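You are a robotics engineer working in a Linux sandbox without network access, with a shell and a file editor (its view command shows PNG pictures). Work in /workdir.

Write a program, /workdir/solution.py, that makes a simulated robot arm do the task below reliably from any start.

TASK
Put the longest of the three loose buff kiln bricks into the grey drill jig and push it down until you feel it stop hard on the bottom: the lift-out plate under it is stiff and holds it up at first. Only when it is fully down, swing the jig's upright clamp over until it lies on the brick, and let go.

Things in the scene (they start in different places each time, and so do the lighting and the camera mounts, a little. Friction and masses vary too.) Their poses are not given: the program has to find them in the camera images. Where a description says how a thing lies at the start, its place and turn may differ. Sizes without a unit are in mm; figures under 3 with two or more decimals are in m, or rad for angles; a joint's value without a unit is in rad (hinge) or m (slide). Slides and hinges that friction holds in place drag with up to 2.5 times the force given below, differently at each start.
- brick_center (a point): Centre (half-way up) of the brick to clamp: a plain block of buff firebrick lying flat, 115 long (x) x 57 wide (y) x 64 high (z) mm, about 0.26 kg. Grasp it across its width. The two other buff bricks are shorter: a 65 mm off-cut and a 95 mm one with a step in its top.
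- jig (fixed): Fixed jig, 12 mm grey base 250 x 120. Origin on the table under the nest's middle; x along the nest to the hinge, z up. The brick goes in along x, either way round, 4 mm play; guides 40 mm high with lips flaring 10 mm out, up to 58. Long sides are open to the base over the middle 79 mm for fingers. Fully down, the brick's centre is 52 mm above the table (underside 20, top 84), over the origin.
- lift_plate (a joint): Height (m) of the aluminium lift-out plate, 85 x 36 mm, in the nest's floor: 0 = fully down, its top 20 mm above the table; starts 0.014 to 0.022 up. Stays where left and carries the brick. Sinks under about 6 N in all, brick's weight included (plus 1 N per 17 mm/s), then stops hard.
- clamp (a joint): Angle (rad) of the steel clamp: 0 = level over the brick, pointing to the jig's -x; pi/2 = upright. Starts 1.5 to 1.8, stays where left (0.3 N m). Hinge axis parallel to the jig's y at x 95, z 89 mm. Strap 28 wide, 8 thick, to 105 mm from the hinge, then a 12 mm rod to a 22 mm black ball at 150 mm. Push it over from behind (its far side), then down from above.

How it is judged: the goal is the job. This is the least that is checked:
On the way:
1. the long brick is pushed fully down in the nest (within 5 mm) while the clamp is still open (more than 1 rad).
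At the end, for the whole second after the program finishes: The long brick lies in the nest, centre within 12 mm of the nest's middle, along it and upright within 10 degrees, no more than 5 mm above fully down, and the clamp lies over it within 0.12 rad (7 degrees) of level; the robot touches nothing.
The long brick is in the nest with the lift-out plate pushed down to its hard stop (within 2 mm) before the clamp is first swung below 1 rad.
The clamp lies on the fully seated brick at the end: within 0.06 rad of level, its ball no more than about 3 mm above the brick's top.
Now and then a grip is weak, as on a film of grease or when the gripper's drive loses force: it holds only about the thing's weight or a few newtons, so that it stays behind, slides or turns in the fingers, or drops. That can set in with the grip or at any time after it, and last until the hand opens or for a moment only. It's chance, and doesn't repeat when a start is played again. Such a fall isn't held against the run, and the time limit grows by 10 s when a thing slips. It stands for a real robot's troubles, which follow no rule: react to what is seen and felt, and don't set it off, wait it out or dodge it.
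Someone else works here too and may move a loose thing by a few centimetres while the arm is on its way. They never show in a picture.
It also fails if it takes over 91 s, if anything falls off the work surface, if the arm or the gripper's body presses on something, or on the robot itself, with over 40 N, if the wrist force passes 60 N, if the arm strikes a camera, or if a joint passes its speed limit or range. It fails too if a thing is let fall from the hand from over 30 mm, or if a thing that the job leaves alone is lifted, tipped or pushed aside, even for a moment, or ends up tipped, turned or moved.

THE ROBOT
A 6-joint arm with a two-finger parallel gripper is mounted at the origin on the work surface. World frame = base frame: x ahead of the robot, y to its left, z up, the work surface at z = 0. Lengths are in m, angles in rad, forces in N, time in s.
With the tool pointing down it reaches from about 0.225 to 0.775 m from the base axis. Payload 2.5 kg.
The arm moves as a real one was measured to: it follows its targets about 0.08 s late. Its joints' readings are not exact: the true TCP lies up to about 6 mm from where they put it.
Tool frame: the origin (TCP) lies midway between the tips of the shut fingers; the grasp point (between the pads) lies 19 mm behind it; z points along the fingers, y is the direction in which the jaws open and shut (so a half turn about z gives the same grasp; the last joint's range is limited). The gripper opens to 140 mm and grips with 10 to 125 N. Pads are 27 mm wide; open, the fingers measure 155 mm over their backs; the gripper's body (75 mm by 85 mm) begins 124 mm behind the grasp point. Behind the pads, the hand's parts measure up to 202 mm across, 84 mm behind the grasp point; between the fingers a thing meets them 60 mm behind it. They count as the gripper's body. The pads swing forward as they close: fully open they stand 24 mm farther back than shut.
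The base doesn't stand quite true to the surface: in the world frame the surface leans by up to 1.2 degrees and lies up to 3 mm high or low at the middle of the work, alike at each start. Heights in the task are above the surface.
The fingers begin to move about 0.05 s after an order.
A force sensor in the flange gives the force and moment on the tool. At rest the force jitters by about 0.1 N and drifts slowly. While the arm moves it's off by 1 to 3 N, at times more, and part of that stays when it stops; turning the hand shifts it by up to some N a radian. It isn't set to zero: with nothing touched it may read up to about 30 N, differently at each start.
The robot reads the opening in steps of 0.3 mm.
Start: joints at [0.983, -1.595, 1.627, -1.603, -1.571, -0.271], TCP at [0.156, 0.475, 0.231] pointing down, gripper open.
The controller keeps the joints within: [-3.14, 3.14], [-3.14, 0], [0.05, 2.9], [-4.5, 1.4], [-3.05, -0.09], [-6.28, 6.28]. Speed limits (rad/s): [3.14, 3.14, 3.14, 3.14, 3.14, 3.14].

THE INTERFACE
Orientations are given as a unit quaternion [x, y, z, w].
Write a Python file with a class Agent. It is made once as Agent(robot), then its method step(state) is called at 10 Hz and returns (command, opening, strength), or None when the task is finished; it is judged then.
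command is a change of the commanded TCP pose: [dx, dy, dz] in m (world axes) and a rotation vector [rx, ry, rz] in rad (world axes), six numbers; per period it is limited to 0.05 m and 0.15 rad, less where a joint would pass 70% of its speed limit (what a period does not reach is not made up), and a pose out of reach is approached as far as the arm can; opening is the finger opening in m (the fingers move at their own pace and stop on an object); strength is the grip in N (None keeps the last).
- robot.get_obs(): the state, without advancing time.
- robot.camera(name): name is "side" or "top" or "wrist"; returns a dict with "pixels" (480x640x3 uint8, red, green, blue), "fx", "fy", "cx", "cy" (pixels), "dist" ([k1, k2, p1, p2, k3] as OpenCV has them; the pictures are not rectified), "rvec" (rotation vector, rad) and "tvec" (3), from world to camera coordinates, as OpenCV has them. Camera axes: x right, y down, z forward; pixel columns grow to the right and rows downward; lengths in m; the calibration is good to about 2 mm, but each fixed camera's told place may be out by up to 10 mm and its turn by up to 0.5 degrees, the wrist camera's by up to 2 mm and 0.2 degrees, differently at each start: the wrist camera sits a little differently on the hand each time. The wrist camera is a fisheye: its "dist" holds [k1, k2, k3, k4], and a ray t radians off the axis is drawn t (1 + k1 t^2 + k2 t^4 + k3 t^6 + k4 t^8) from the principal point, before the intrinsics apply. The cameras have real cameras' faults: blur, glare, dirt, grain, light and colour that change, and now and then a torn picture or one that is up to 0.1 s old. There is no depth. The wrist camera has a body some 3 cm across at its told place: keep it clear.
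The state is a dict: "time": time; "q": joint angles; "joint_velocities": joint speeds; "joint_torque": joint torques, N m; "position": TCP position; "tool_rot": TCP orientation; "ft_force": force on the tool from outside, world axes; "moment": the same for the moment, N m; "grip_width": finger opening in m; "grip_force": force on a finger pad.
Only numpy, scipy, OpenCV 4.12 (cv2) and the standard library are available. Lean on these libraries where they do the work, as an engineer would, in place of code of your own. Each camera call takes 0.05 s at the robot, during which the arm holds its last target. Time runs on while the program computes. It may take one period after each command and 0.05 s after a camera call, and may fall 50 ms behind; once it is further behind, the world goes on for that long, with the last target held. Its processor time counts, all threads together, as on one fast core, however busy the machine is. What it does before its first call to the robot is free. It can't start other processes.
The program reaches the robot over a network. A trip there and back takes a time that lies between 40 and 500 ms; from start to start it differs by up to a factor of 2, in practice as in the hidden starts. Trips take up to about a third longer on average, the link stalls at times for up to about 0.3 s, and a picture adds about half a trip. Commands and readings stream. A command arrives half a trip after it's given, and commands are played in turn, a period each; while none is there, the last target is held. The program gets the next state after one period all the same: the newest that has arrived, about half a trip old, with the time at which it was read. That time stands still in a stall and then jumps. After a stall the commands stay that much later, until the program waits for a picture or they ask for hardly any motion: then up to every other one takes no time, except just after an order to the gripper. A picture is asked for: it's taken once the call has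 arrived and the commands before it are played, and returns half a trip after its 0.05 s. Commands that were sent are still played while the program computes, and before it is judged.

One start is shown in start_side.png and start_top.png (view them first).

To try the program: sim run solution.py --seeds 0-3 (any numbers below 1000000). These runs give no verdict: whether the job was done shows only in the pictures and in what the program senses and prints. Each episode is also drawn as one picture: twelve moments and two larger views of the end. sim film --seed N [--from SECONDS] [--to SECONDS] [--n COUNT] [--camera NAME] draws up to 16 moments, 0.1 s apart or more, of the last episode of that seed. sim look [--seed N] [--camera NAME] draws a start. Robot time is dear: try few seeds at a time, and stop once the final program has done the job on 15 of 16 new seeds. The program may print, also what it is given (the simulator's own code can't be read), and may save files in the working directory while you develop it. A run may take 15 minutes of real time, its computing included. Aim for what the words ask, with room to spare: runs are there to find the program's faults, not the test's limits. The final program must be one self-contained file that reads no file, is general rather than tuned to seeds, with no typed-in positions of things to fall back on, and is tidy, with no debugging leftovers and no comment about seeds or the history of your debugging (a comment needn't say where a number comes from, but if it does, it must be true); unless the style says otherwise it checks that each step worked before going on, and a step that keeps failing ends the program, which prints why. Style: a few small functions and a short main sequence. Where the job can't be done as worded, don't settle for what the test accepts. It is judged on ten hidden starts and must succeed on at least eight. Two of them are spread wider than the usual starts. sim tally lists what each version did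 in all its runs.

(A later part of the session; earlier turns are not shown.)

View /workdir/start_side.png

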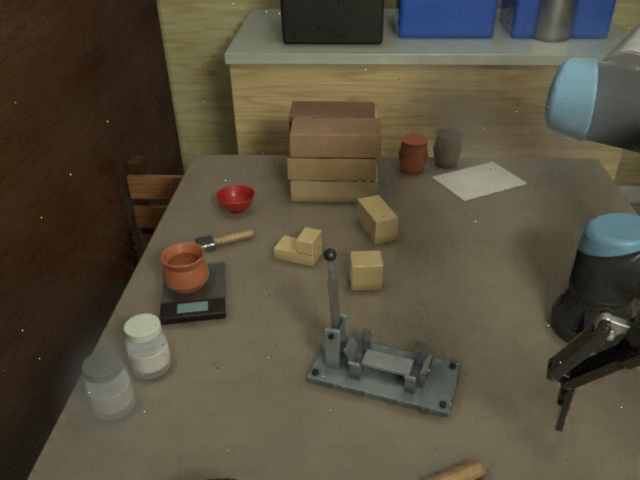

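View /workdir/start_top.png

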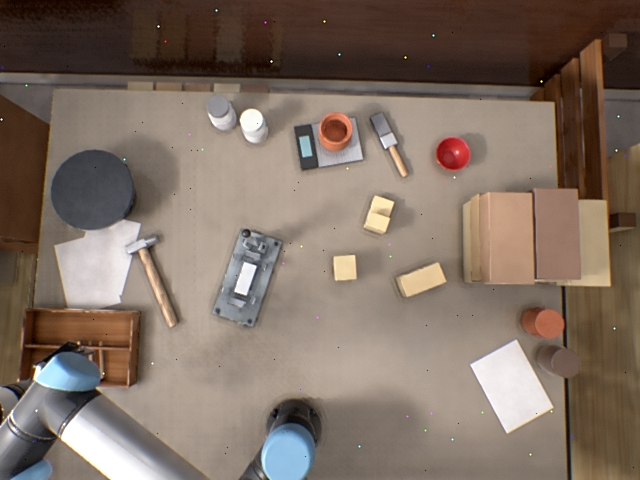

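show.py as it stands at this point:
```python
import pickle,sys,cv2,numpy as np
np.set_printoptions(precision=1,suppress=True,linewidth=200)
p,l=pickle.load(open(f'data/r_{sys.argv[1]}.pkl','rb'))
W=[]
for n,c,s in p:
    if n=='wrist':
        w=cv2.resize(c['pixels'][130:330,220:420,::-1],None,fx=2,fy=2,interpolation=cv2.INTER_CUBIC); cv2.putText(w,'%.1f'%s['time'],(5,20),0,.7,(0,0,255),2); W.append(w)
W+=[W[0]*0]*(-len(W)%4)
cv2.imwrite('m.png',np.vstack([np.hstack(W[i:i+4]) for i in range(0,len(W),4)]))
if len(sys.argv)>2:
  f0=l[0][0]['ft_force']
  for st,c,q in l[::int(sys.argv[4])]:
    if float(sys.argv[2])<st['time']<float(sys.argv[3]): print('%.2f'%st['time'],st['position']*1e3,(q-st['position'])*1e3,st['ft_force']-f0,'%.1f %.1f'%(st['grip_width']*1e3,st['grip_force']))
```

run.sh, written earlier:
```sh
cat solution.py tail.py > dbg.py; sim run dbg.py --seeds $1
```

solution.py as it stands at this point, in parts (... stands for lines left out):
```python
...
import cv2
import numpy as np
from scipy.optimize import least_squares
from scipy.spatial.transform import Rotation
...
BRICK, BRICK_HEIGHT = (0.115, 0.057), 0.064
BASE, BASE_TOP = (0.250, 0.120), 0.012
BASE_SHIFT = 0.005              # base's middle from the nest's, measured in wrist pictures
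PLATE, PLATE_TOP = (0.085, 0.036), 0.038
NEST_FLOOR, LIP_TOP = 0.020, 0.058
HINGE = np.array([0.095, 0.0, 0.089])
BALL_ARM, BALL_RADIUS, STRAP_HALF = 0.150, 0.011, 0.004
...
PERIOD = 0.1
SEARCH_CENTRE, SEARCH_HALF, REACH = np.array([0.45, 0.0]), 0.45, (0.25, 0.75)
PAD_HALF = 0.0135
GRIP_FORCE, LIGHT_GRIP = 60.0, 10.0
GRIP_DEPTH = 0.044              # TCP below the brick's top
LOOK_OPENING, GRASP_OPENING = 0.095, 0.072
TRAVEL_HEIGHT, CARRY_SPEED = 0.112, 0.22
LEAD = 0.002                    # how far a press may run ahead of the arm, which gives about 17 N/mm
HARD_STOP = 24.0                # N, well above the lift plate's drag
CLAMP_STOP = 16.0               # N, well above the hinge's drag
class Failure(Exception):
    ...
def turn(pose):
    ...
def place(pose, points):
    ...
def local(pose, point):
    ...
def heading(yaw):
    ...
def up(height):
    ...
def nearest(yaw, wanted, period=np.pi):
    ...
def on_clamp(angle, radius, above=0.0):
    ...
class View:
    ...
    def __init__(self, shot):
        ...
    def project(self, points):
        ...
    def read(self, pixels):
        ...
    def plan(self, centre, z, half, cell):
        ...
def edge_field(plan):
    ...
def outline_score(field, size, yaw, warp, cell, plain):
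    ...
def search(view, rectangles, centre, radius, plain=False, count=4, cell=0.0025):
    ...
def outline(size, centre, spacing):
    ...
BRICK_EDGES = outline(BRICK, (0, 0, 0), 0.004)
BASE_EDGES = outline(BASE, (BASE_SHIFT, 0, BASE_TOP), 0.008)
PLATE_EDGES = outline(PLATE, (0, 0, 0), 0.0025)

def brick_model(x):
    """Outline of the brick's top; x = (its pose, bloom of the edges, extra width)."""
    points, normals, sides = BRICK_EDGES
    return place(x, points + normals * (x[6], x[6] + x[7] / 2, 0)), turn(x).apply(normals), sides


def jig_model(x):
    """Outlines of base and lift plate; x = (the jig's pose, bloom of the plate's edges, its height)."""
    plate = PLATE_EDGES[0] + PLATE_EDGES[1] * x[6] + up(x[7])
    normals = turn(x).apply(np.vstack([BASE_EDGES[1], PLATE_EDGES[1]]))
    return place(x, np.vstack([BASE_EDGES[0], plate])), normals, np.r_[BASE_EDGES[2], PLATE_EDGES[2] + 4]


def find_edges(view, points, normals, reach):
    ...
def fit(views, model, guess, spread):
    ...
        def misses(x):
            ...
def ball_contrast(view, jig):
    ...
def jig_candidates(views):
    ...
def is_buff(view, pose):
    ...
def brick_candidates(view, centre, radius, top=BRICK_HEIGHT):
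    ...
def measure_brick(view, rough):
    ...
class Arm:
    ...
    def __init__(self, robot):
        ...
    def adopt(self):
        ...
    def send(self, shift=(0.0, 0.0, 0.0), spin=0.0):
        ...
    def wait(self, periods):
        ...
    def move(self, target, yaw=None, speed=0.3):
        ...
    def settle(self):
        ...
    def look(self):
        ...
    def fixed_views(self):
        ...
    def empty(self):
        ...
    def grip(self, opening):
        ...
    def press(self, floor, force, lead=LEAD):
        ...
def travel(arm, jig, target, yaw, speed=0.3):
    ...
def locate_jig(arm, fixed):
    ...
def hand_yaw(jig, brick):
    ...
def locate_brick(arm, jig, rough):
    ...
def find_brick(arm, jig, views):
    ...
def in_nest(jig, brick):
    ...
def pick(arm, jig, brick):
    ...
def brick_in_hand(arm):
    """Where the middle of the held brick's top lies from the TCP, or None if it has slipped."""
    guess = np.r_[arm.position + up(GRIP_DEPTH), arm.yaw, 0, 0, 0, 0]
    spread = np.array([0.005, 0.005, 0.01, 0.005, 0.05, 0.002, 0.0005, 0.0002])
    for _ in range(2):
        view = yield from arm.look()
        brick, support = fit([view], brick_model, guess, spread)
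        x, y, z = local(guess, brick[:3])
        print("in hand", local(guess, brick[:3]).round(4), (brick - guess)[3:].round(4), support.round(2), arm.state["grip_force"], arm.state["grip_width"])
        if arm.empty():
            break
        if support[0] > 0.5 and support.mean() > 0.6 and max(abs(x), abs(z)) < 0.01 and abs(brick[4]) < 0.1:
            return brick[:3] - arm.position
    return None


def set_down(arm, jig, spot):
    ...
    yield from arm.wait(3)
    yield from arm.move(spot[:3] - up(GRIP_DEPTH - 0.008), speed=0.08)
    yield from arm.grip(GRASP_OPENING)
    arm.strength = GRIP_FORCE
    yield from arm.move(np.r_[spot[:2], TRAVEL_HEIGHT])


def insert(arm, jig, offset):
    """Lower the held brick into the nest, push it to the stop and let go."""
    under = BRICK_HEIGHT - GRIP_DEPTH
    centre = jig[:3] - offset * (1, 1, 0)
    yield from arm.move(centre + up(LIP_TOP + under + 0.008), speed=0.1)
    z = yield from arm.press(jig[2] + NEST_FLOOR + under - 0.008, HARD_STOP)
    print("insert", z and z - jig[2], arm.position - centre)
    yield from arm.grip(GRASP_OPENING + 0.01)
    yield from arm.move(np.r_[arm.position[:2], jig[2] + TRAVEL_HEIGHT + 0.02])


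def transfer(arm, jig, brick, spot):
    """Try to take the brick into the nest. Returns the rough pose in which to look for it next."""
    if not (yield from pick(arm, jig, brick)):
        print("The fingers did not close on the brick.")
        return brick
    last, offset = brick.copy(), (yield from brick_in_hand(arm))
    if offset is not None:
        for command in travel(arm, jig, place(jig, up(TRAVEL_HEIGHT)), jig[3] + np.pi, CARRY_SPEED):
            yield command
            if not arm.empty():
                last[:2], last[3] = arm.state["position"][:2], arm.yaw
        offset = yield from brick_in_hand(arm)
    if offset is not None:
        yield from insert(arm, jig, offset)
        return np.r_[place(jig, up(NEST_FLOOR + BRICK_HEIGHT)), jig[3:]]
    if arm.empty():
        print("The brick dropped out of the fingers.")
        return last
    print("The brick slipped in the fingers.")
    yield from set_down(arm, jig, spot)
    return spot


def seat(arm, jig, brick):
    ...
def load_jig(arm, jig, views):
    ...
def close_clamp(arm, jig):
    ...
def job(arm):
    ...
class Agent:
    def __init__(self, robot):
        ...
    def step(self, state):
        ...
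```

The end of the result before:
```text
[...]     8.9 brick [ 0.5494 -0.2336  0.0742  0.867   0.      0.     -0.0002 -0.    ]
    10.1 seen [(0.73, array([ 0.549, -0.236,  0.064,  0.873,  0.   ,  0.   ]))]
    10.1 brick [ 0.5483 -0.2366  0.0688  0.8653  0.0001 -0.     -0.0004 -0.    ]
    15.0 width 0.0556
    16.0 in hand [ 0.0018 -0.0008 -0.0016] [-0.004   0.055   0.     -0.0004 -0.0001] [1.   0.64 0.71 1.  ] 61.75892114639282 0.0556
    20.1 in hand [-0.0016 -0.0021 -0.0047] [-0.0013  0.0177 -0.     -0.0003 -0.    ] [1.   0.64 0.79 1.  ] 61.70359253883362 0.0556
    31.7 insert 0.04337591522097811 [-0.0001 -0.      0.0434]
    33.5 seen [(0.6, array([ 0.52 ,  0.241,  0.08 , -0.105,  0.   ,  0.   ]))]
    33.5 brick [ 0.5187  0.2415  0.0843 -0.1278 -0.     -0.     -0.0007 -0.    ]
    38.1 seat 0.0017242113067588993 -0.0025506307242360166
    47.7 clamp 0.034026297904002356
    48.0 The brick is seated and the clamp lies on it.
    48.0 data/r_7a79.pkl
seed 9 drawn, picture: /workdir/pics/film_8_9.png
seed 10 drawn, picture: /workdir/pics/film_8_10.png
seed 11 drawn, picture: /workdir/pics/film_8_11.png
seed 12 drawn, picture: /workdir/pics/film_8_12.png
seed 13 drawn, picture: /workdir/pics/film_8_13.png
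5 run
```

```bash
cd /workdir; python3 show.py b1b5 21 38 4; echo; python3 show.py f8ba 12 31 5; cat > t6.py <<'E'
from solution import *
import pickle,glob,os
np.set_printoptions(precision=4,suppress=True,linewidth=200)
O=[]
for f in sorted(glob.glob('data/r_*.pkl'),key=os.path.getmtime):
    p,l=pickle.load(open(f,'rb'))
    for n,c,s in p:
        if n=='wrist' and abs(s['grip_width']-.056)<.003:
            v=View(c); xa=Rotation.from_quat(s['tool_rot']).apply((1,0,0)); g=np.r_[s['position']+up(GRIP_DEPTH),np.arctan2(xa[1],xa[0]),0,0,0,0]
            b,su=fit([v],brick_model,g,np.array([0.005, 0.005, 0.01, 0.005, 0.05, 0.002, 0.0005, 0.0002]))
            P,N,_=brick_model(b); e=find_edges(v,P,N,1.5)[0]
            im=cv2.resize(c['pixels'][200:310,285:375,::-1],None,fx=4,fy=4,interpolation=cv2.INTER_CUBIC)
            for q,col in((v.project(P),(0,0,255)),(e,(0,160,0))):
                for u in ((q-(285,200)+.5)*4-.5).round().astype(int): cv2.circle(im,tuple(map(int,u)),1,col,-1)
            O.append(im)
O=O[:12]
cv2.imwrite('m.png',np.vstack([np.hstack(O[:6]),np.hstack(O[6:])]))
E
python3 t6.py
```

View /workdir/m.png

```text
21.12 [431.3  52.2 105.1] [  1.9   0.2 -24.1] [ 0.6 -1.7 -1.4] 55.6 61.5
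21.52 [432.8  52.4  80.9] [ 0.3 -0.   0.1] [ 1.4 -1.9 -2.6] 55.6 61.5
21.92 [433.   52.4  80.9] [ 0.2 -0.  -2. ] [ 1.1 -2.3 -1.8] 55.6 61.5
22.31 [433.   52.4  78.8] [ 0.2 -0.  -2. ] [ 0.9 -2.2 -2.1] 55.6 61.5
22.72 [433.   52.4  77. ] [ 0.2 -0.  -2. ] [ 0.9 -1.9 -2.3] 55.6 61.5
23.12 [433.   52.4  75.3] [ 0.2 -0.  -1.9] [ 0.7 -2.  -1.6] 56.2 40.6
23.52 [433.   52.4  73.9] [ 0.1 -0.  -2. ] [ 0.7 -2.2 -2.1] 56.2 40.5
23.92 [433.   52.4  72.1] [ 0.1 -0.  -2. ] [ 1.5 -1.9 -2.3] 56.2 40.5
24.32 [433.   52.4  70.2] [ 0.2 -0.  -2. ] [ 1.5 -2.5 -1.9] 56.2 40.5
24.67 [433.   52.4  68.5] [ 0.2 -0.  -2. ] [ 1.1 -2.1 -1.5] 56.2 40.5
25.10 [433.   52.4  66.8] [ 0.2 -0.  -2. ] [ 0.9 -1.8 -1.9] 56.2 40.5
25.46 [433.   52.4  65.5] [ 0.1 -0.  -2. ] [ 1.1 -2.2 -2.2] 56.2 40.5
25.93 [433.   52.4  63.6] [ 0.2 -0.  -2. ] [ 0.9 -2.2 -2.5] 56.2 40.5
26.27 [433.   52.4  62. ] [ 0.2 -0.  -2. ] [ 1.1 -2.4 -2.1] 56.2 40.5
26.68 [432.9  52.5  60.7] [ 0.3 -0.1 -2. ] [-1.2 -1.6  0.8] 56.2 40.5
27.12 [432.9  52.5  59. ] [ 0.3 -0.1 -2. ] [-2.2 -1.7  0.7] 56.2 40.5
27.51 [433.   52.4  57.2] [ 0.1 -0.  -2. ] [ 1.6 -1.9 -1.2] 56.2 39.9
27.93 [433.3  52.4  55.7] [-0.2 -0.  -2. ] [ 0.7 -1.3  4. ] 56.2 39.5
28.33 [433.4  52.4  55.2] [-0.3 -0.  -2. ] [ 1.1 -1.5  5.1] 56.2 40.2
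28.68 [433.5  52.4  53.9] [-0.3  0.  -2. ] [ 1.4 -1.   4.7] 56.2 41.7
29.12 [433.5  52.4  52.3] [-0.3  0.  -2. ] [ 1.3 -2.1  4.1] 56.2 40.5
29.45 [433.5  52.4  51.5] [-0.3  0.  -2. ] [ 1.1 -1.8  4.5] 56.2 40.5
29.92 [433.5  52.3  50. ] [-0.3  0.  -2. ] [ 0.6 -1.8  4.2] 56.2 40.5
30.32 [433.5  52.3  48.5] [-0.3  0.1 -2. ] [ 1.6 -2.   4.6] 56.4 40.5
30.69 [433.5  52.3  47.2] [-0.3  0.  -2. ] [ 0.7 -1.5  4.5] 56.4 40.5
31.09 [433.5  52.3  46. ] [-0.3  0.1 -2. ] [ 0.8 -1.2  5. ] 56.4 40.5
31.53 [433.5  52.3  44.6] [-0.3  0.  -2. ] [ 0.8 -2.   4. ] 56.4 40.5
31.89 [433.5  52.3  43.4] [-0.3  0.1 -2. ] [ 0.6 -1.3  6.8] 56.2 62.1
32.33 [433.5  52.3  42.1] [-0.3  0.1 -2. ] [ 0.4 -2.   6.8] 56.2 62.1
32.68 [433.5  52.3  40.9] [-0.3  0.1 -2. ] [-0.4 -1.8  7. ] 56.2 62.1
33.12 [433.5  52.3  39.7] [-0.3  0.1 -2. ] [-0.6 -2.2  7.2] 56.2 62.1
33.52 [433.5  52.3  38.4] [-0.3  0.1 -2. ] [-0.7 -2.2  7. ] 56.2 62.1
33.91 [433.5  52.3  37.2] [-0.3  0.1 -2. ] [ 0.6 -2.5  7.1] 56.2 62.1
34.26 [433.5  52.3  36.3] [-0.3  0.1 -2. ] [ 0.4 -2.7  7.6] 56.2 62.1
34.70 [433.5  52.2  34.9] [-0.3  0.2 -2. ] [ 0.3 -3.2  6.8] 56.2 62.2
35.12 [433.5  52.2  33.5] [-0.3  0.2 -2. ] [-0.  -2.9  6.9] 56.2 62.2
35.48 [433.5  52.2  32.6] [-0.3  0.2 -2. ] [-0.3 -2.6  7.3] 56.2 62.2
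35.92 [433.5  52.2  31.3] [-0.3  0.2 -2. ] [-0.1 -2.9  7.2] 56.2 62.2
36.33 [433.5  52.2  30. ] [-0.3  0.2 -2. ] [-0.3 -2.7  7.9] 56.2 62.2
36.72 [433.5  52.2  28.8] [-0.3  0.2 -2. ] [-0.3 -3.4  7.6] 56.2 62.2
37.11 [433.7  52.1  28.1] [-0.6  0.3  0. ] [-6.4 -1.7 26. ] 56.2 63.7
37.51 [434.2  52.   28. ] [-1.1  0.3  0.2] [-8.2 -0.6 34.2] 56.2 64.7
37.87 [433.2  52.4  28.2] [-0.  -0.  15.4] [ 0.6 -1.8  0.3] 82.0 0.0

12.41 [ 438.3 -142.2   23. ] [-0.3  0.2 -0.4] [-0.2 -0.5  6.7] 55.6 61.2
12.88 [ 437.7 -141.7   27.8] [ 0.4 -0.2 68.6] [ 0.3  0.1 -3.1] 55.9 43.6
13.41 [ 438.2 -142.   107.5] [-0.2  0.1  7.1] [ 0.6  0.5 -0.5] 55.9 43.6
14.27 [ 437.5 -134.5  114.4] [-3.1 52.1  0.2] [ 1.  -2.2 -2.1] 55.9 43.6
14.77 [432.8 -55.3 114.5] [-4.7 77.   0.1] [ 0.4 -2.1 -2.6] 55.9 43.6
15.26 [426.9  39.8 114.5] [-0.1 26.  -0. ] [ 0.9 -0.3 -2. ] 55.9 43.6
15.74 [430.4  76.7 113.9] [23.9 72.5 -2.8] [ 0.3 -1.8 -2.6] 55.9 43.6
16.27 [461.4 170.8 110. ] [ 8.5 25.6 -0.9] [ 0.7 -0.1 -1.9] 55.9 43.6
17.10 [469.8 196.4 108.8] [  2.7  -1.  -21.6] [ 0.6 -0.8 -1.7] 55.9 43.6
17.55 [472.6 195.1  83.5] [ 0.4  0.  -0.3] [ 1.3 -0.8 -2.9] 55.9 43.6
18.09 [472.8 195.1  82.6] [ 0.1  0.  -2. ] [ 0.3 -0.6 -2. ] 55.9 43.6
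18.59 [472.8 195.1  79.5] [ 0.1  0.  -2. ] [ 0.4 -0.9 -1.6] 55.9 43.6
19.07 [472.8 195.1  76.8] [ 0.2  0.  -2. ] [ 0.8 -1.  -1.5] 55.9 43.6
19.60 [472.8 195.1  73.9] [ 0.2  0.  -2. ] [ 0.6 -0.1 -1.9] 55.9 43.6
20.07 [472.8 195.1  71.1] [ 0.2  0.  -2. ] [ 0.3 -0.1 -1.6] 55.9 43.6
20.56 [472.8 195.1  68.3] [ 0.2  0.  -2. ] [ 1.1  0.2 -1.9] 55.9 43.6
21.09 [472.8 195.1  65.3] [ 0.2  0.  -2. ] [ 0.7 -0.4 -2.2] 55.9 43.9
21.59 [472.8 195.1  62.5] [ 0.2  0.  -2. ] [ 0.6 -1.  -2.2] 55.9 43.9
22.09 [473.1 195.2  60.1] [-0.2 -0.  -2. ] [-0.  -0.1  4.8] 55.9 44.9
22.59 [473.3 195.1  57.8] [-0.4  0.  -2. ] [ 0.7 -1.4  4.9] 56.2 47.8
23.09 [473.3 195.1  55.6] [-0.3  0.  -2. ] [ 0.  -1.1  5.2] 56.2 43.9
23.58 [473.3 195.1  53.7] [-0.3  0.1 -2. ] [ 0.3 -1.4  4.8] 56.2 43.9
24.09 [473.3 195.1  51.2] [-0.3  0.1 -2. ] [ 1.3 -0.7  3.8] 56.4 43.9
24.58 [473.3 195.1  49.3] [-0.3  0.1 -2. ] [ 0.3 -1.2  7.6] 56.2 61.6
25.07 [473.3 195.1  47.3] [-0.4  0.1 -2. ] [-0.3 -1.5  7.2] 56.2 61.7
25.58 [473.3 195.   45.3] [-0.4  0.1 -2. ] [-0.6 -1.   7.5] 56.2 61.7
26.08 [473.3 195.   43.3] [-0.4  0.1 -2. ] [-0.6 -0.8  7.6] 56.2 61.7
26.59 [473.3 195.   41.3] [-0.4  0.1 -2. ] [-0.4 -2.1  8.1] 56.2 61.7
27.07 [473.3 195.   39.3] [-0.4  0.2 -2. ] [-0.8 -1.4  7.1] 56.2 61.7
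27.58 [473.3 195.   37.3] [-0.4  0.2 -2. ] [-0.6 -1.9  7.2] 56.2 61.7
28.08 [473.3 195.   35.3] [-0.4  0.2 -2. ] [-0.7 -2.5  7.6] 56.2 61.7
28.59 [473.3 194.9  33.2] [-0.3  0.2 -2. ] [ 0.  -2.4  7.9] 56.2 61.7
29.08 [473.3 194.9  31.2] [-0.4  0.2 -2. ] [-0.3 -1.8  7.7] 56.2 61.7
29.58 [473.3 194.9  29.7] [-0.3  0.3 -2. ] [-0.9 -1.8  7.3] 56.2 61.7
30.07 [473.6 195.   28.7] [-0.7  0.2 -1.1] [-4.8 -2.8 21.1] 56.2 62.9
30.58 [472.9 195.1  27.7] [ 0.1  0.  50.7] [ 0.3 -0.4 -1.1] 82.0 0.0
```

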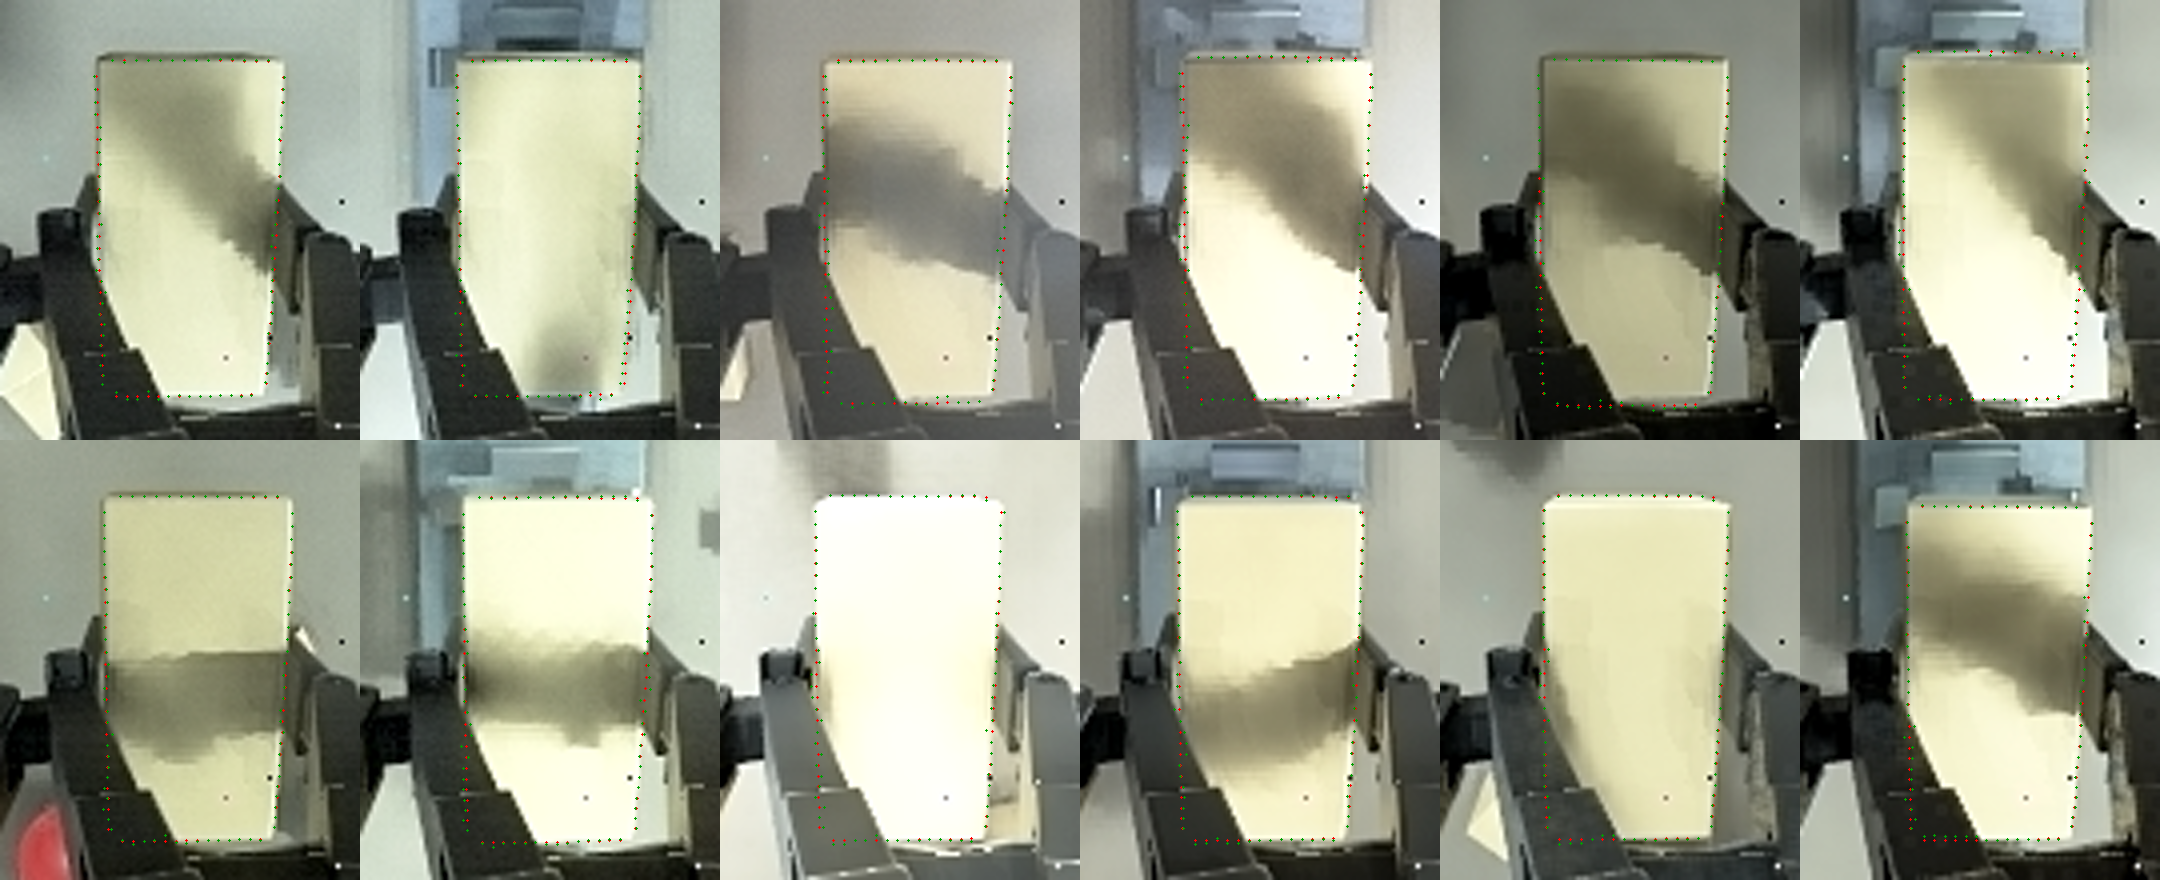

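```bash
cd /workdir; python3 - <<'E'
s=open('solution.py').read()
s=s.replace('''def jig_model(x):''','''def held_model(x):
    """The part of the brick's outline that the fingers leave in the wrist camera's sight."""
    points, _, sides = BRICK_EDGES
    clear = (sides == 0) | (sides == 3) | (sides == 2) & (points[:, 0] > -0.005)
    return [part[clear] for part in brick_model(x)]


def jig_model(x):''')
s=s.replace("fit([view], brick_model, guess, spread)\n        x, y, z","fit([view], held_model, guess, spread)\n        x, y, z")
s=s.replace('''            return brick[:3] - arm.position
''','''            # The end's edge is only good to a few mm; within that, the look before the grasp is better.
            return turn(guess).apply((x if abs(x) > 0.004 else 0, y, z))
''').replace('"""Where the middle of the held brick\'s top lies from the TCP, or None if it has slipped."""','"""How far the held brick lies from its nominal place in the hand, or None if it has slipped."""')
a=s.index('def insert'); b=s.index('def transfer')
s=s[:a]+'''def insert(arm, jig, offset):
    """Lower the held brick between the guides until the lift plate carries it, and let go."""
    on_table = jig[:3] + up(BRICK_HEIGHT - GRIP_DEPTH) - offset * (1, 1, 0)
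    yield from arm.move(on_table + up(LIP_TOP + 0.008 - min(offset[2], 0)), speed=0.1)
    z = yield from arm.press(on_table[2] + PLATE_TOP - 0.005, HARD_STOP)
    print("insert", z, arm.position - on_table)
    yield from arm.grip(GRASP_OPENING + 0.01)
    yield from arm.move(np.r_[arm.position[:2], jig[2] + TRAVEL_HEIGHT + 0.02])


'''+s[b:]
s=s.replace("return np.r_[place(jig, up(NEST_FLOOR + BRICK_HEIGHT)), jig[3:]]","return np.r_[place(jig, up(PLATE_TOP + BRICK_HEIGHT)), jig[3:]]")
open('solution.py','w').write(s)
E
sed -i 's/brick_model/held_model/g; s/^            P,N/            print(f,local(g,b[:3]),(b-g)[3:],su)\n            P,N/' t6.py; python3 t6.py; bash run.sh 14-21
```

```text
data/r_4f4e.pkl [-0.0001  0.0003 -0.006 ] [ 0.0007 -0.0029  0.     -0.0001 -0.    ] [1.     0.9333 1.    ]
data/r_4f4e.pkl [-0.0001  0.0006 -0.0088] [ 0.0001 -0.0166  0.     -0.0001 -0.    ] [1. 1. 1.]
data/r_5c7f.pkl [-0.0001 -0.002  -0.0046] [ 0.0009  0.0014  0.     -0.0001 -0.    ] [1.     0.8667 0.9643]
data/r_5c7f.pkl [ 0.0027 -0.0007  0.0002] [-0.0006  0.0105 -0.      0.      0.    ] [0.8571 0.8    0.8571]
data/r_f8ba.pkl [ 0.0002 -0.0003 -0.0018] [-0.0001  0.008   0.     -0.     -0.    ] [1.     0.7333 1.    ]
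data/r_f8ba.pkl [ 0.0026 -0.0012 -0.0048] [-0.001   0.0115  0.     -0.     -0.    ] [0.7857 0.8667 0.9643]
data/r_2d0f.pkl [ 0.0012 -0.002  -0.0032] [ 0.0005  0.0077  0.     -0.     -0.    ] [1.     0.9333 1.    ]
data/r_2d0f.pkl [ 0.001  -0.0017 -0.0014] [ 0.0008  0.0132  0.     -0.     -0.    ] [1.     1.     0.9643]
data/r_b1b5.pkl [ 0.0013  0.001  -0.004 ] [ 0.0008  0.0267  0.     -0.     -0.    ] [1.     0.9333 1.    ]
data/r_b1b5.pkl [ 0.0011  0.0002 -0.0053] [ 0.0003  0.0121  0.     -0.0001 -0.    ] [0.9286 1.     1.    ]
data/r_7a79.pkl [ 0.0013 -0.0014 -0.0053] [ 0.0003  0.019   0.     -0.0001 -0.    ] [0.9286 0.8667 1.    ]
data/r_7a79.pkl [-0.0019 -0.0024 -0.0062] [-0.0008  0.0079  0.     -0.0001 -0.    ] [1. 1. 1.]
seed 14: ran (48.92 s, 0.89 s of it while the program computed)
  peaks (forces smoothed over 0.04 s; joint_speed as a share of its limit): {'wrist_N': 37.7, 'joint_speed': 0.61}
  printed:
    5.1 jig [ 0.506   0.1317 -0.0031  0.2327 -0.009  -0.0127  0.0001  0.0394] [0.93 1.   1.   0.97 1.   1.   1.   1.  ]
    8.3 seen [(0.61, array([ 0.442, -0.301,  0.064,  0.175,  0.   ,  0.   ]))]
    8.3 brick [ 0.4427 -0.2993  0.0666  0.2148 -0.0001 -0.     -0.0001 -0.    ]
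    13.2 width 0.0556
    14.2 in hand [-0.0007 -0.0009 -0.0007] [ 0.0007 -0.0062  0.     -0.     -0.    ] [1.  0.8 1. ] 41.429463028907776 0.056156
    17.9 in hand [ 0.0004 -0.0014 -0.0034] [-0.0001 -0.0062 -0.     -0.0001 -0.    ] [0.64 1.   0.96] 41.413153409957886 0.056156
    26.7 insert None [ 0.     -0.      0.0313]
    28.5 seen [(0.6, array([0.506, 0.132, 0.099, 0.244, 0.   , 0.   ])), (0.24, array([0.575, 0.234, 0.099, 0.035, 0.   , 0.   ]))]
    28.5 brick [ 0.506   0.1317  0.1001  0.2313 -0.     -0.      0.0001  0.    ]
    37.6 seat 0.0022067535065559835 -0.017035867875972985
    47.0 clamp 0.03449868234329924
    47.4 The brick is seated and the clamp lies on it.
    47.4 data/r_95e0.pkl
seed 15: ran (54.29 s, 0.9 s of it while the program computed)
  peaks (forces smoothed over 0.04 s; joint_speed as a share of its limit): {'wrist_N': 32.81, 'joint_speed': 0.56}
  printed:
    5.2 jig [ 0.4971  0.1801 -0.0028 -0.2611 -0.0001  0.0043  0.0005  0.0361] [0.8  1.   0.77 1.   1.   1.   0.88 1.  ]
    8.7 seen [(0.67, array([ 0.441, -0.283,  0.064, -0.105,  0.   ,  0.   ])), (0.21, array([ 0.515, -0.097,  0.064,  1.082,  0.   ,  0.   ]))]
    8.7 brick [ 0.4419 -0.2851  0.0665 -0.1235 -0.     -0.     -0.0002 -0.    ]
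    15.1 width 0.0556
    16.1 in hand [ 0.0006  0.0013 -0.0008] [ 0.0002  0.0034  0.      0.     -0.    ] [1.   0.87 0.93] 61.31728649139404 0.0556
    20.2 in hand [ 0.0006  0.0016 -0.0004] [-0.      0.0107 -0.      0.      0.    ] [0.93 0.87 0.86] 61.26849174499512 0.0556
    30.2 insert None [-0.      0.      0.0313]
    32.3 seen [(0.47, array([ 0.497,  0.18 ,  0.099, -0.244,  0.   ,  0.   ]))]
    32.3 brick [ 0.4964  0.1803  0.0958 -0.2592  0.     -0.     -0.0004 -0.    ]
    41.7 seat 0.0013544643994602146 -0.013260520417786983
    52.0 clamp 0.035725032775208505
    52.6 The brick is seated and the clamp lies on it.
    52.6 data/r_7c65.pkl
seed 16: ran (54.47 s, 0.97 s of it while the program computed)
  peaks (forces smoothed over 0.04 s; joint_speed as a share of its limit): {'wrist_N': 40.71, 'joint_speed': 0.57}; upsets: ['brick was moved 20 mm at 6.5 s']
  printed:
    5.2 jig [ 0.3891  0.1949 -0.0038 -0.0771 -0.0123 -0.0073 -0.0001  0.0354] [0.73 1.   0.97 1.   1.   1.   1.   1.  ]
    9.5 seen [(0.72, array([ 0.448, -0.11 ,  0.064,  0.942,  0.   ,  0.   ])), (0.25, array([ 0.409, -0.227,  0.064,  0.942,  0.   ,  0.   ]))]
    9.5 brick [ 0.4486 -0.1108  0.0653  0.9245  0.      0.     -0.0001 -0.    ]
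    10.8 seen [(0.68, array([ 0.448, -0.11 ,  0.064,  0.942,  0.   ,  0.   ]))]
    10.8 brick [ 0.4486 -0.111   0.0668  0.9219  0.0001 -0.     -0.0006 -0.    ]
    16.8 width 0.0556
    17.8 in hand [ 0.0015 -0.0002 -0.0049] [ 0.     -0.0021  0.     -0.0001 -0.    ] [0.93 1.   1.  ] 61.470969915390015 0.0556
    22.0 in hand [ 0.0016 -0.0005 -0.0044] [ 0.0021  0.0188  0.     -0.0001 -0.    ] [0.93 0.93 0.96] 61.38808250427246 0.0556
    32.5 insert None [-0.0001  0.      0.0314]
    34.4 seen [(0.49, array([ 0.389,  0.195,  0.098, -0.105,  0.   ,  0.   ]))]
    34.4 brick [ 0.3898  0.195   0.0935 -0.0712 -0.0001  0.     -0.0006 -0.    ]
    42.4 seat 0.0024831322582016813 -0.010845407643900101
    52.5 clamp 0.03418696857184551
    52.9 The brick is seated and the clamp lies on it.
    52.9 data/r_e8d4.pkl
seed 17: ran (53.45 s, 0.81 s of it while the program computed)
  peaks (forces smoothed over 0.04 s; joint_speed as a share of its limit): {'wrist_N': 33.73, 'joint_speed': 0.55}
  printed:
    5.6 jig [ 0.5206  0.0455 -0.0016 -0.068  -0.0014 -0.0041 -0.0002  0.0392] [0.87 1.   0.9  0.97 1.   1.   1.   1.  ]
    8.7 seen [(0.7, array([ 0.564, -0.259,  0.064, -0.873,  0.   ,  0.   ])), (0.27, array([ 0.576, -0.479,  0.064, -1.152,  0.   ,  0.   ]))]
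    8.7 brick [ 0.5623 -0.2612  0.0676 -0.8955 -0.     -0.     -0.0003 -0.    ]
    14.6 width 0.0556
    15.6 in hand [ 0.0013 -0.0011 -0.0058] [-0.0008  0.0166  0.     -0.0001 -0.    ] [1.   0.87 1.  ] 61.68265700340271 0.0556
    18.6 in hand [ 0.0013 -0.0012 -0.0053] [-0.0007  0.0119  0.     -0.0001 -0.    ] [1.   1.   0.93] 61.664865016937256 0.0556
    29.9 insert None [-0.      0.      0.0314]
    31.8 seen [(0.57, array([ 0.521,  0.045,  0.1  , -0.105,  0.   ,  0.   ])), (0.23, array([ 0.612,  0.116,  0.1  , -0.175,  0.   ,  0.   ])), (0.22, array([0.731, 0.033, 0.1  , 0.384, 0.   , 0.   ]))]
    31.8 brick [ 0.5212  0.045   0.0964 -0.0716 -0.     -0.     -0.0006 -0.    ]
    41.3 seat 0.001660947236305138 -0.012309125135551727
    51.5 clamp 0.03530966281697696
    51.9 The brick is seated and the clamp lies on it.
    51.9 data/r_3dc2.pkl
seed 18: ran (47.68 s, 0.92 s of it while the program computed)
  peaks (forces smoothed over 0.04 s; joint_speed as a share of its limit): {'wrist_N': 32.74, 'joint_speed': 0.55}; upsets: ['brick was moved 35 mm at 7.0 s']
  printed:
    4.9 jig [ 0.4931  0.144  -0.0026 -0.2386  0.0015 -0.002   0.0004  0.0358] [0.8  1.   0.94 0.94 1.   0.93 1.   1.  ]
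    7.8 seen [(0.71, array([ 0.621, -0.166,  0.064,  0.803,  0.   ,  0.   ])), (0.2, array([ 0.518, -0.338,  0.064,  1.082,  0.   ,  0.   ]))]
    7.8 brick [ 0.6223 -0.1652  0.0651  0.7721 -0.     -0.     -0.0005 -0.    ]
    9.0 seen [(0.63, array([ 0.623, -0.168,  0.064,  0.803,  0.   ,  0.   ]))]
    9.0 brick [ 0.6222 -0.1655  0.0639  0.7685  0.     -0.     -0.0003 -0.    ]
    13.9 width 0.0556
    14.9 in hand [ 0.0003 -0.0016 -0.0034] [-0.0008 -0.0079  0.     -0.0001 -0.    ] [0.93 1.   0.86] 61.929523944854736 0.0556
    18.4 in hand [ 0.0003 -0.0015 -0.0026] [-0.0009 -0.0022 -0.     -0.     -0.    ] [1.   0.87 0.96] 61.90592050552368 0.0556
    26.4 insert None [-0.      0.      0.0316]
    28.2 seen [(0.6, array([ 0.493,  0.144,  0.099, -0.244,  0.   ,  0.   ]))]
    28.2 brick [ 0.492   0.1442  0.1011 -0.2455 -0.0001 -0.     -0.0009 -0.    ]
    36.4 seat 0.0015599742865912841 -0.01806418166882018
    45.8 clamp 0.034157015804331704
    46.2 The brick is seated and the clamp lies on it.
    46.2 data/r_664a.pkl
seed 19: ran (55.6 s, 0.88 s of it while the program computed)
  peaks (forces smoothed over 0.04 s; joint_speed as a share of its limit): {'wrist_N': 35.4, 'joint_speed': 0.53}
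  printed:
    5.4 jig [ 0.4912  0.099  -0.0039 -0.2534 -0.0127 -0.0006 -0.0001  0.0381] [0.73 1.   0.94 0.9  1.   1.   1.   1.  ]
    9.4 seen [(0.69, array([ 0.546, -0.152,  0.064,  0.942,  0.   ,  0.   ])), (0.31, array([ 0.432, -0.328,  0.064,  1.501,  0.   ,  0.   ]))]
    9.4 brick [ 0.5461 -0.1522  0.0652  0.9707  0.     -0.     -0.0003 -0.    ]
    18.4 width 0.0556
    19.4 in hand [ 0.0016 -0.0003 -0.0058] [-0.0003 -0.0065  0.     -0.0001 -0.    ] [1.   1.   0.96] 62.147144079208374 0.0556
    22.6 in hand [ 0.0025 -0.0001 -0.0055] [-0.0011 -0.0032 -0.     -0.0001 -0.    ] [1.   1.   0.96] 62.159518003463745 0.0556
    33.9 insert None [ 0.     -0.      0.0319]
    35.7 seen [(0.4, array([ 0.482,  0.101,  0.098, -0.244,  0.   ,  0.   ])), (0.22, array([ 0.595,  0.149,  0.098, -0.384,  0.   ,  0.   ])), (0.22, array([ 0.449, -0.04 ,  0.098,  1.222,  0.   ,  0.   ])), (0.2, array([ 0.488, -0.049,  0.098,  1.361,  0.   ,  0.   ]))]
    35.7 brick None
    36.9 seen [(0.46, array([ 0.486,  0.1  ,  0.098, -0.244,  0.   ,  0.   ])), (0.24, array([ 0.388,  0.22 ,  0.098, -1.292,  0.   ,  0.   ]))]
    36.9 brick [ 0.4886  0.0998  0.0914 -0.2603 -0.     -0.     -0.0003  0.    ]
    43.6 seat 0.0033951097336537978 -0.007986003990143958
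    53.5 clamp 0.034853531998371254
    54.0 The brick is seated and the clamp lies on it.
    54.0 data/r_3666.pkl
seed 20: ran (65.24 s, 0.99 s of it while the program computed)
  peaks (forces smoothed over 0.04 s; joint_speed as a share of its limit): {'wrist_N': 37.52, 'joint_speed': 0.57}; upsets: ['brick was moved 26 mm at 7.8 s']
  printed:
    5.4 jig [ 0.5006  0.19   -0.0045  0.0276 -0.0025 -0.0009  0.0007  0.033 ] [0.73 1.   1.   0.94 1.   1.   0.68 1.  ]
    9.8 seen [(0.75, array([ 0.382, -0.187,  0.064,  1.082,  0.   ,  0.   ])), (0.29, array([ 0.594, -0.264,  0.064, -0.454,  0.   ,  0.   ])), (0.22, array([ 0.227, -0.306,  0.064,  0.803,  0.   ,  0.   ]))]
    9.8 brick [ 0.3819 -0.1873  0.0678  1.103   0.     -0.     -0.0007 -0.    ]
    11.1 seen [(0.69, array([ 0.384, -0.188,  0.064,  1.082,  0.   ,  0.   ])), (0.23, array([ 0.207, -0.284,  0.064,  0.733,  0.   ,  0.   ]))]
    11.1 brick [ 0.3823 -0.1865  0.0693  1.1062  0.0001 -0.     -0.0007 -0.    ]
    17.1 width 0.0556
    18.1 in hand [ 0.0031 -0.0005 -0.0018] [ 0.      0.0157  0.      0.     -0.    ] [0.79 1.   0.32] 0.0 0.0
    18.1 The brick dropped out of the fingers.
    19.3 seen [(0.7, array([ 0.376, -0.183,  0.069,  1.082,  0.   ,  0.   ])), (0.23, array([ 0.209, -0.289,  0.069,  0.733,  0.   ,  0.   ]))]
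    19.3 brick [ 0.3758 -0.1839  0.0688  1.1038  0.0001 -0.     -0.0006 -0.    ]
    25.5 width 0.0556
    26.5 in hand [ 0.0018  0.0001 -0.0051] [ 0.      0.046   0.     -0.0001 -0.    ] [1.  0.8 1. ] 61.04881167411804 0.0556
    30.7 in hand [ 0.0002 -0.0012 -0.0056] [-0.0008  0.02    0.     -0.0001 -0.    ] [0.71 1.   0.93] 60.892149209976196 0.0556
    42.4 insert None [-0.      0.      0.0315]
    44.4 seen [(0.69, array([0.501, 0.19 , 0.097, 0.035, 0.   , 0.   ]))]
    44.4 brick [ 0.5011  0.1894  0.0923  0.025  -0.     -0.     -0.0007 -0.    ]
    52.8 seat 0.002930968572371226 -0.009890908624328482
    63.1 clamp 0.03235795689515492
    63.6 The brick is seated and the clamp lies on it.
    63.6 data/r_6071.pkl
seed 21: ran (46.73 s, 0.89 s of it while the program computed)
  peaks (forces smoothed over 0.04 s; joint_speed as a share of its limit): {'wrist_N': 34.42, 'joint_speed': 0.54}
  printed:
    5.0 jig [ 0.5021  0.1596 -0.0065 -0.2277  0.0093  0.0128  0.0001  0.0351] [0.67 1.   0.97 0.94 1.   1.   1.   1.  ]
    8.5 seen [(0.7, array([ 0.622, -0.224,  0.064, -0.314,  0.   ,  0.   ])), (0.35, array([ 0.434, -0.295,  0.064,  0.035,  0.   ,  0.   ]))]
    8.5 brick [ 0.6231 -0.2219  0.0636 -0.3365 -0.     -0.     -0.0002 -0.    ]
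    13.7 width 0.055878
    14.7 in hand [ 0.0024 -0.0015 -0.0031] [-0.0008  0.0153  0.     -0.     -0.    ] [1.   1.   0.96] 60.95193386077881 0.055878
    18.4 in hand [ 0.0004 -0.0014 -0.0024] [-0.0006  0.0137 -0.     -0.     -0.    ] [0.86 1.   1.  ] 60.929492712020874 0.055878
    26.7 insert None [-0.      0.      0.0317]
    28.6 seen [(0.53, array([ 0.502,  0.16 ,  0.096, -0.244,  0.   ,  0.   ])), (0.28, array([0.403, 0.356, 0.096, 0.035, 0.   , 0.   ])), (0.23, array([ 0.569,  0.348,  0.096, -0.314,  0.   ,  0.   ]))]
    28.6 brick [ 0.5025  0.1597  0.0904 -0.2266  0.      0.     -0.0002  0.    ]
    35.2 seat 0.005245738960639429 -0.0076104205482103865
    44.8 clamp 0.03430055784118042
    45.2 The brick is seated and the clamp lies on it.
    45.2 data/r_7556.pkl
seed 14 drawn, picture: /workdir/pics/film_16_14.png
seed 15 drawn, picture: /workdir/pics/film_16_15.png
seed 16 drawn, picture: /workdir/pics/film_16_16.png
seed 17 drawn, picture: /workdir/pics/film_16_17.png
seed 18 drawn, picture: /workdir/pics/film_16_18.png
seed 19 drawn, picture: /workdir/pics/film_16_19.png
seed 20 drawn, picture: /workdir/pics/film_16_20.png
seed 21 drawn, picture: /workdir/pics/film_16_21.png
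8 run
```

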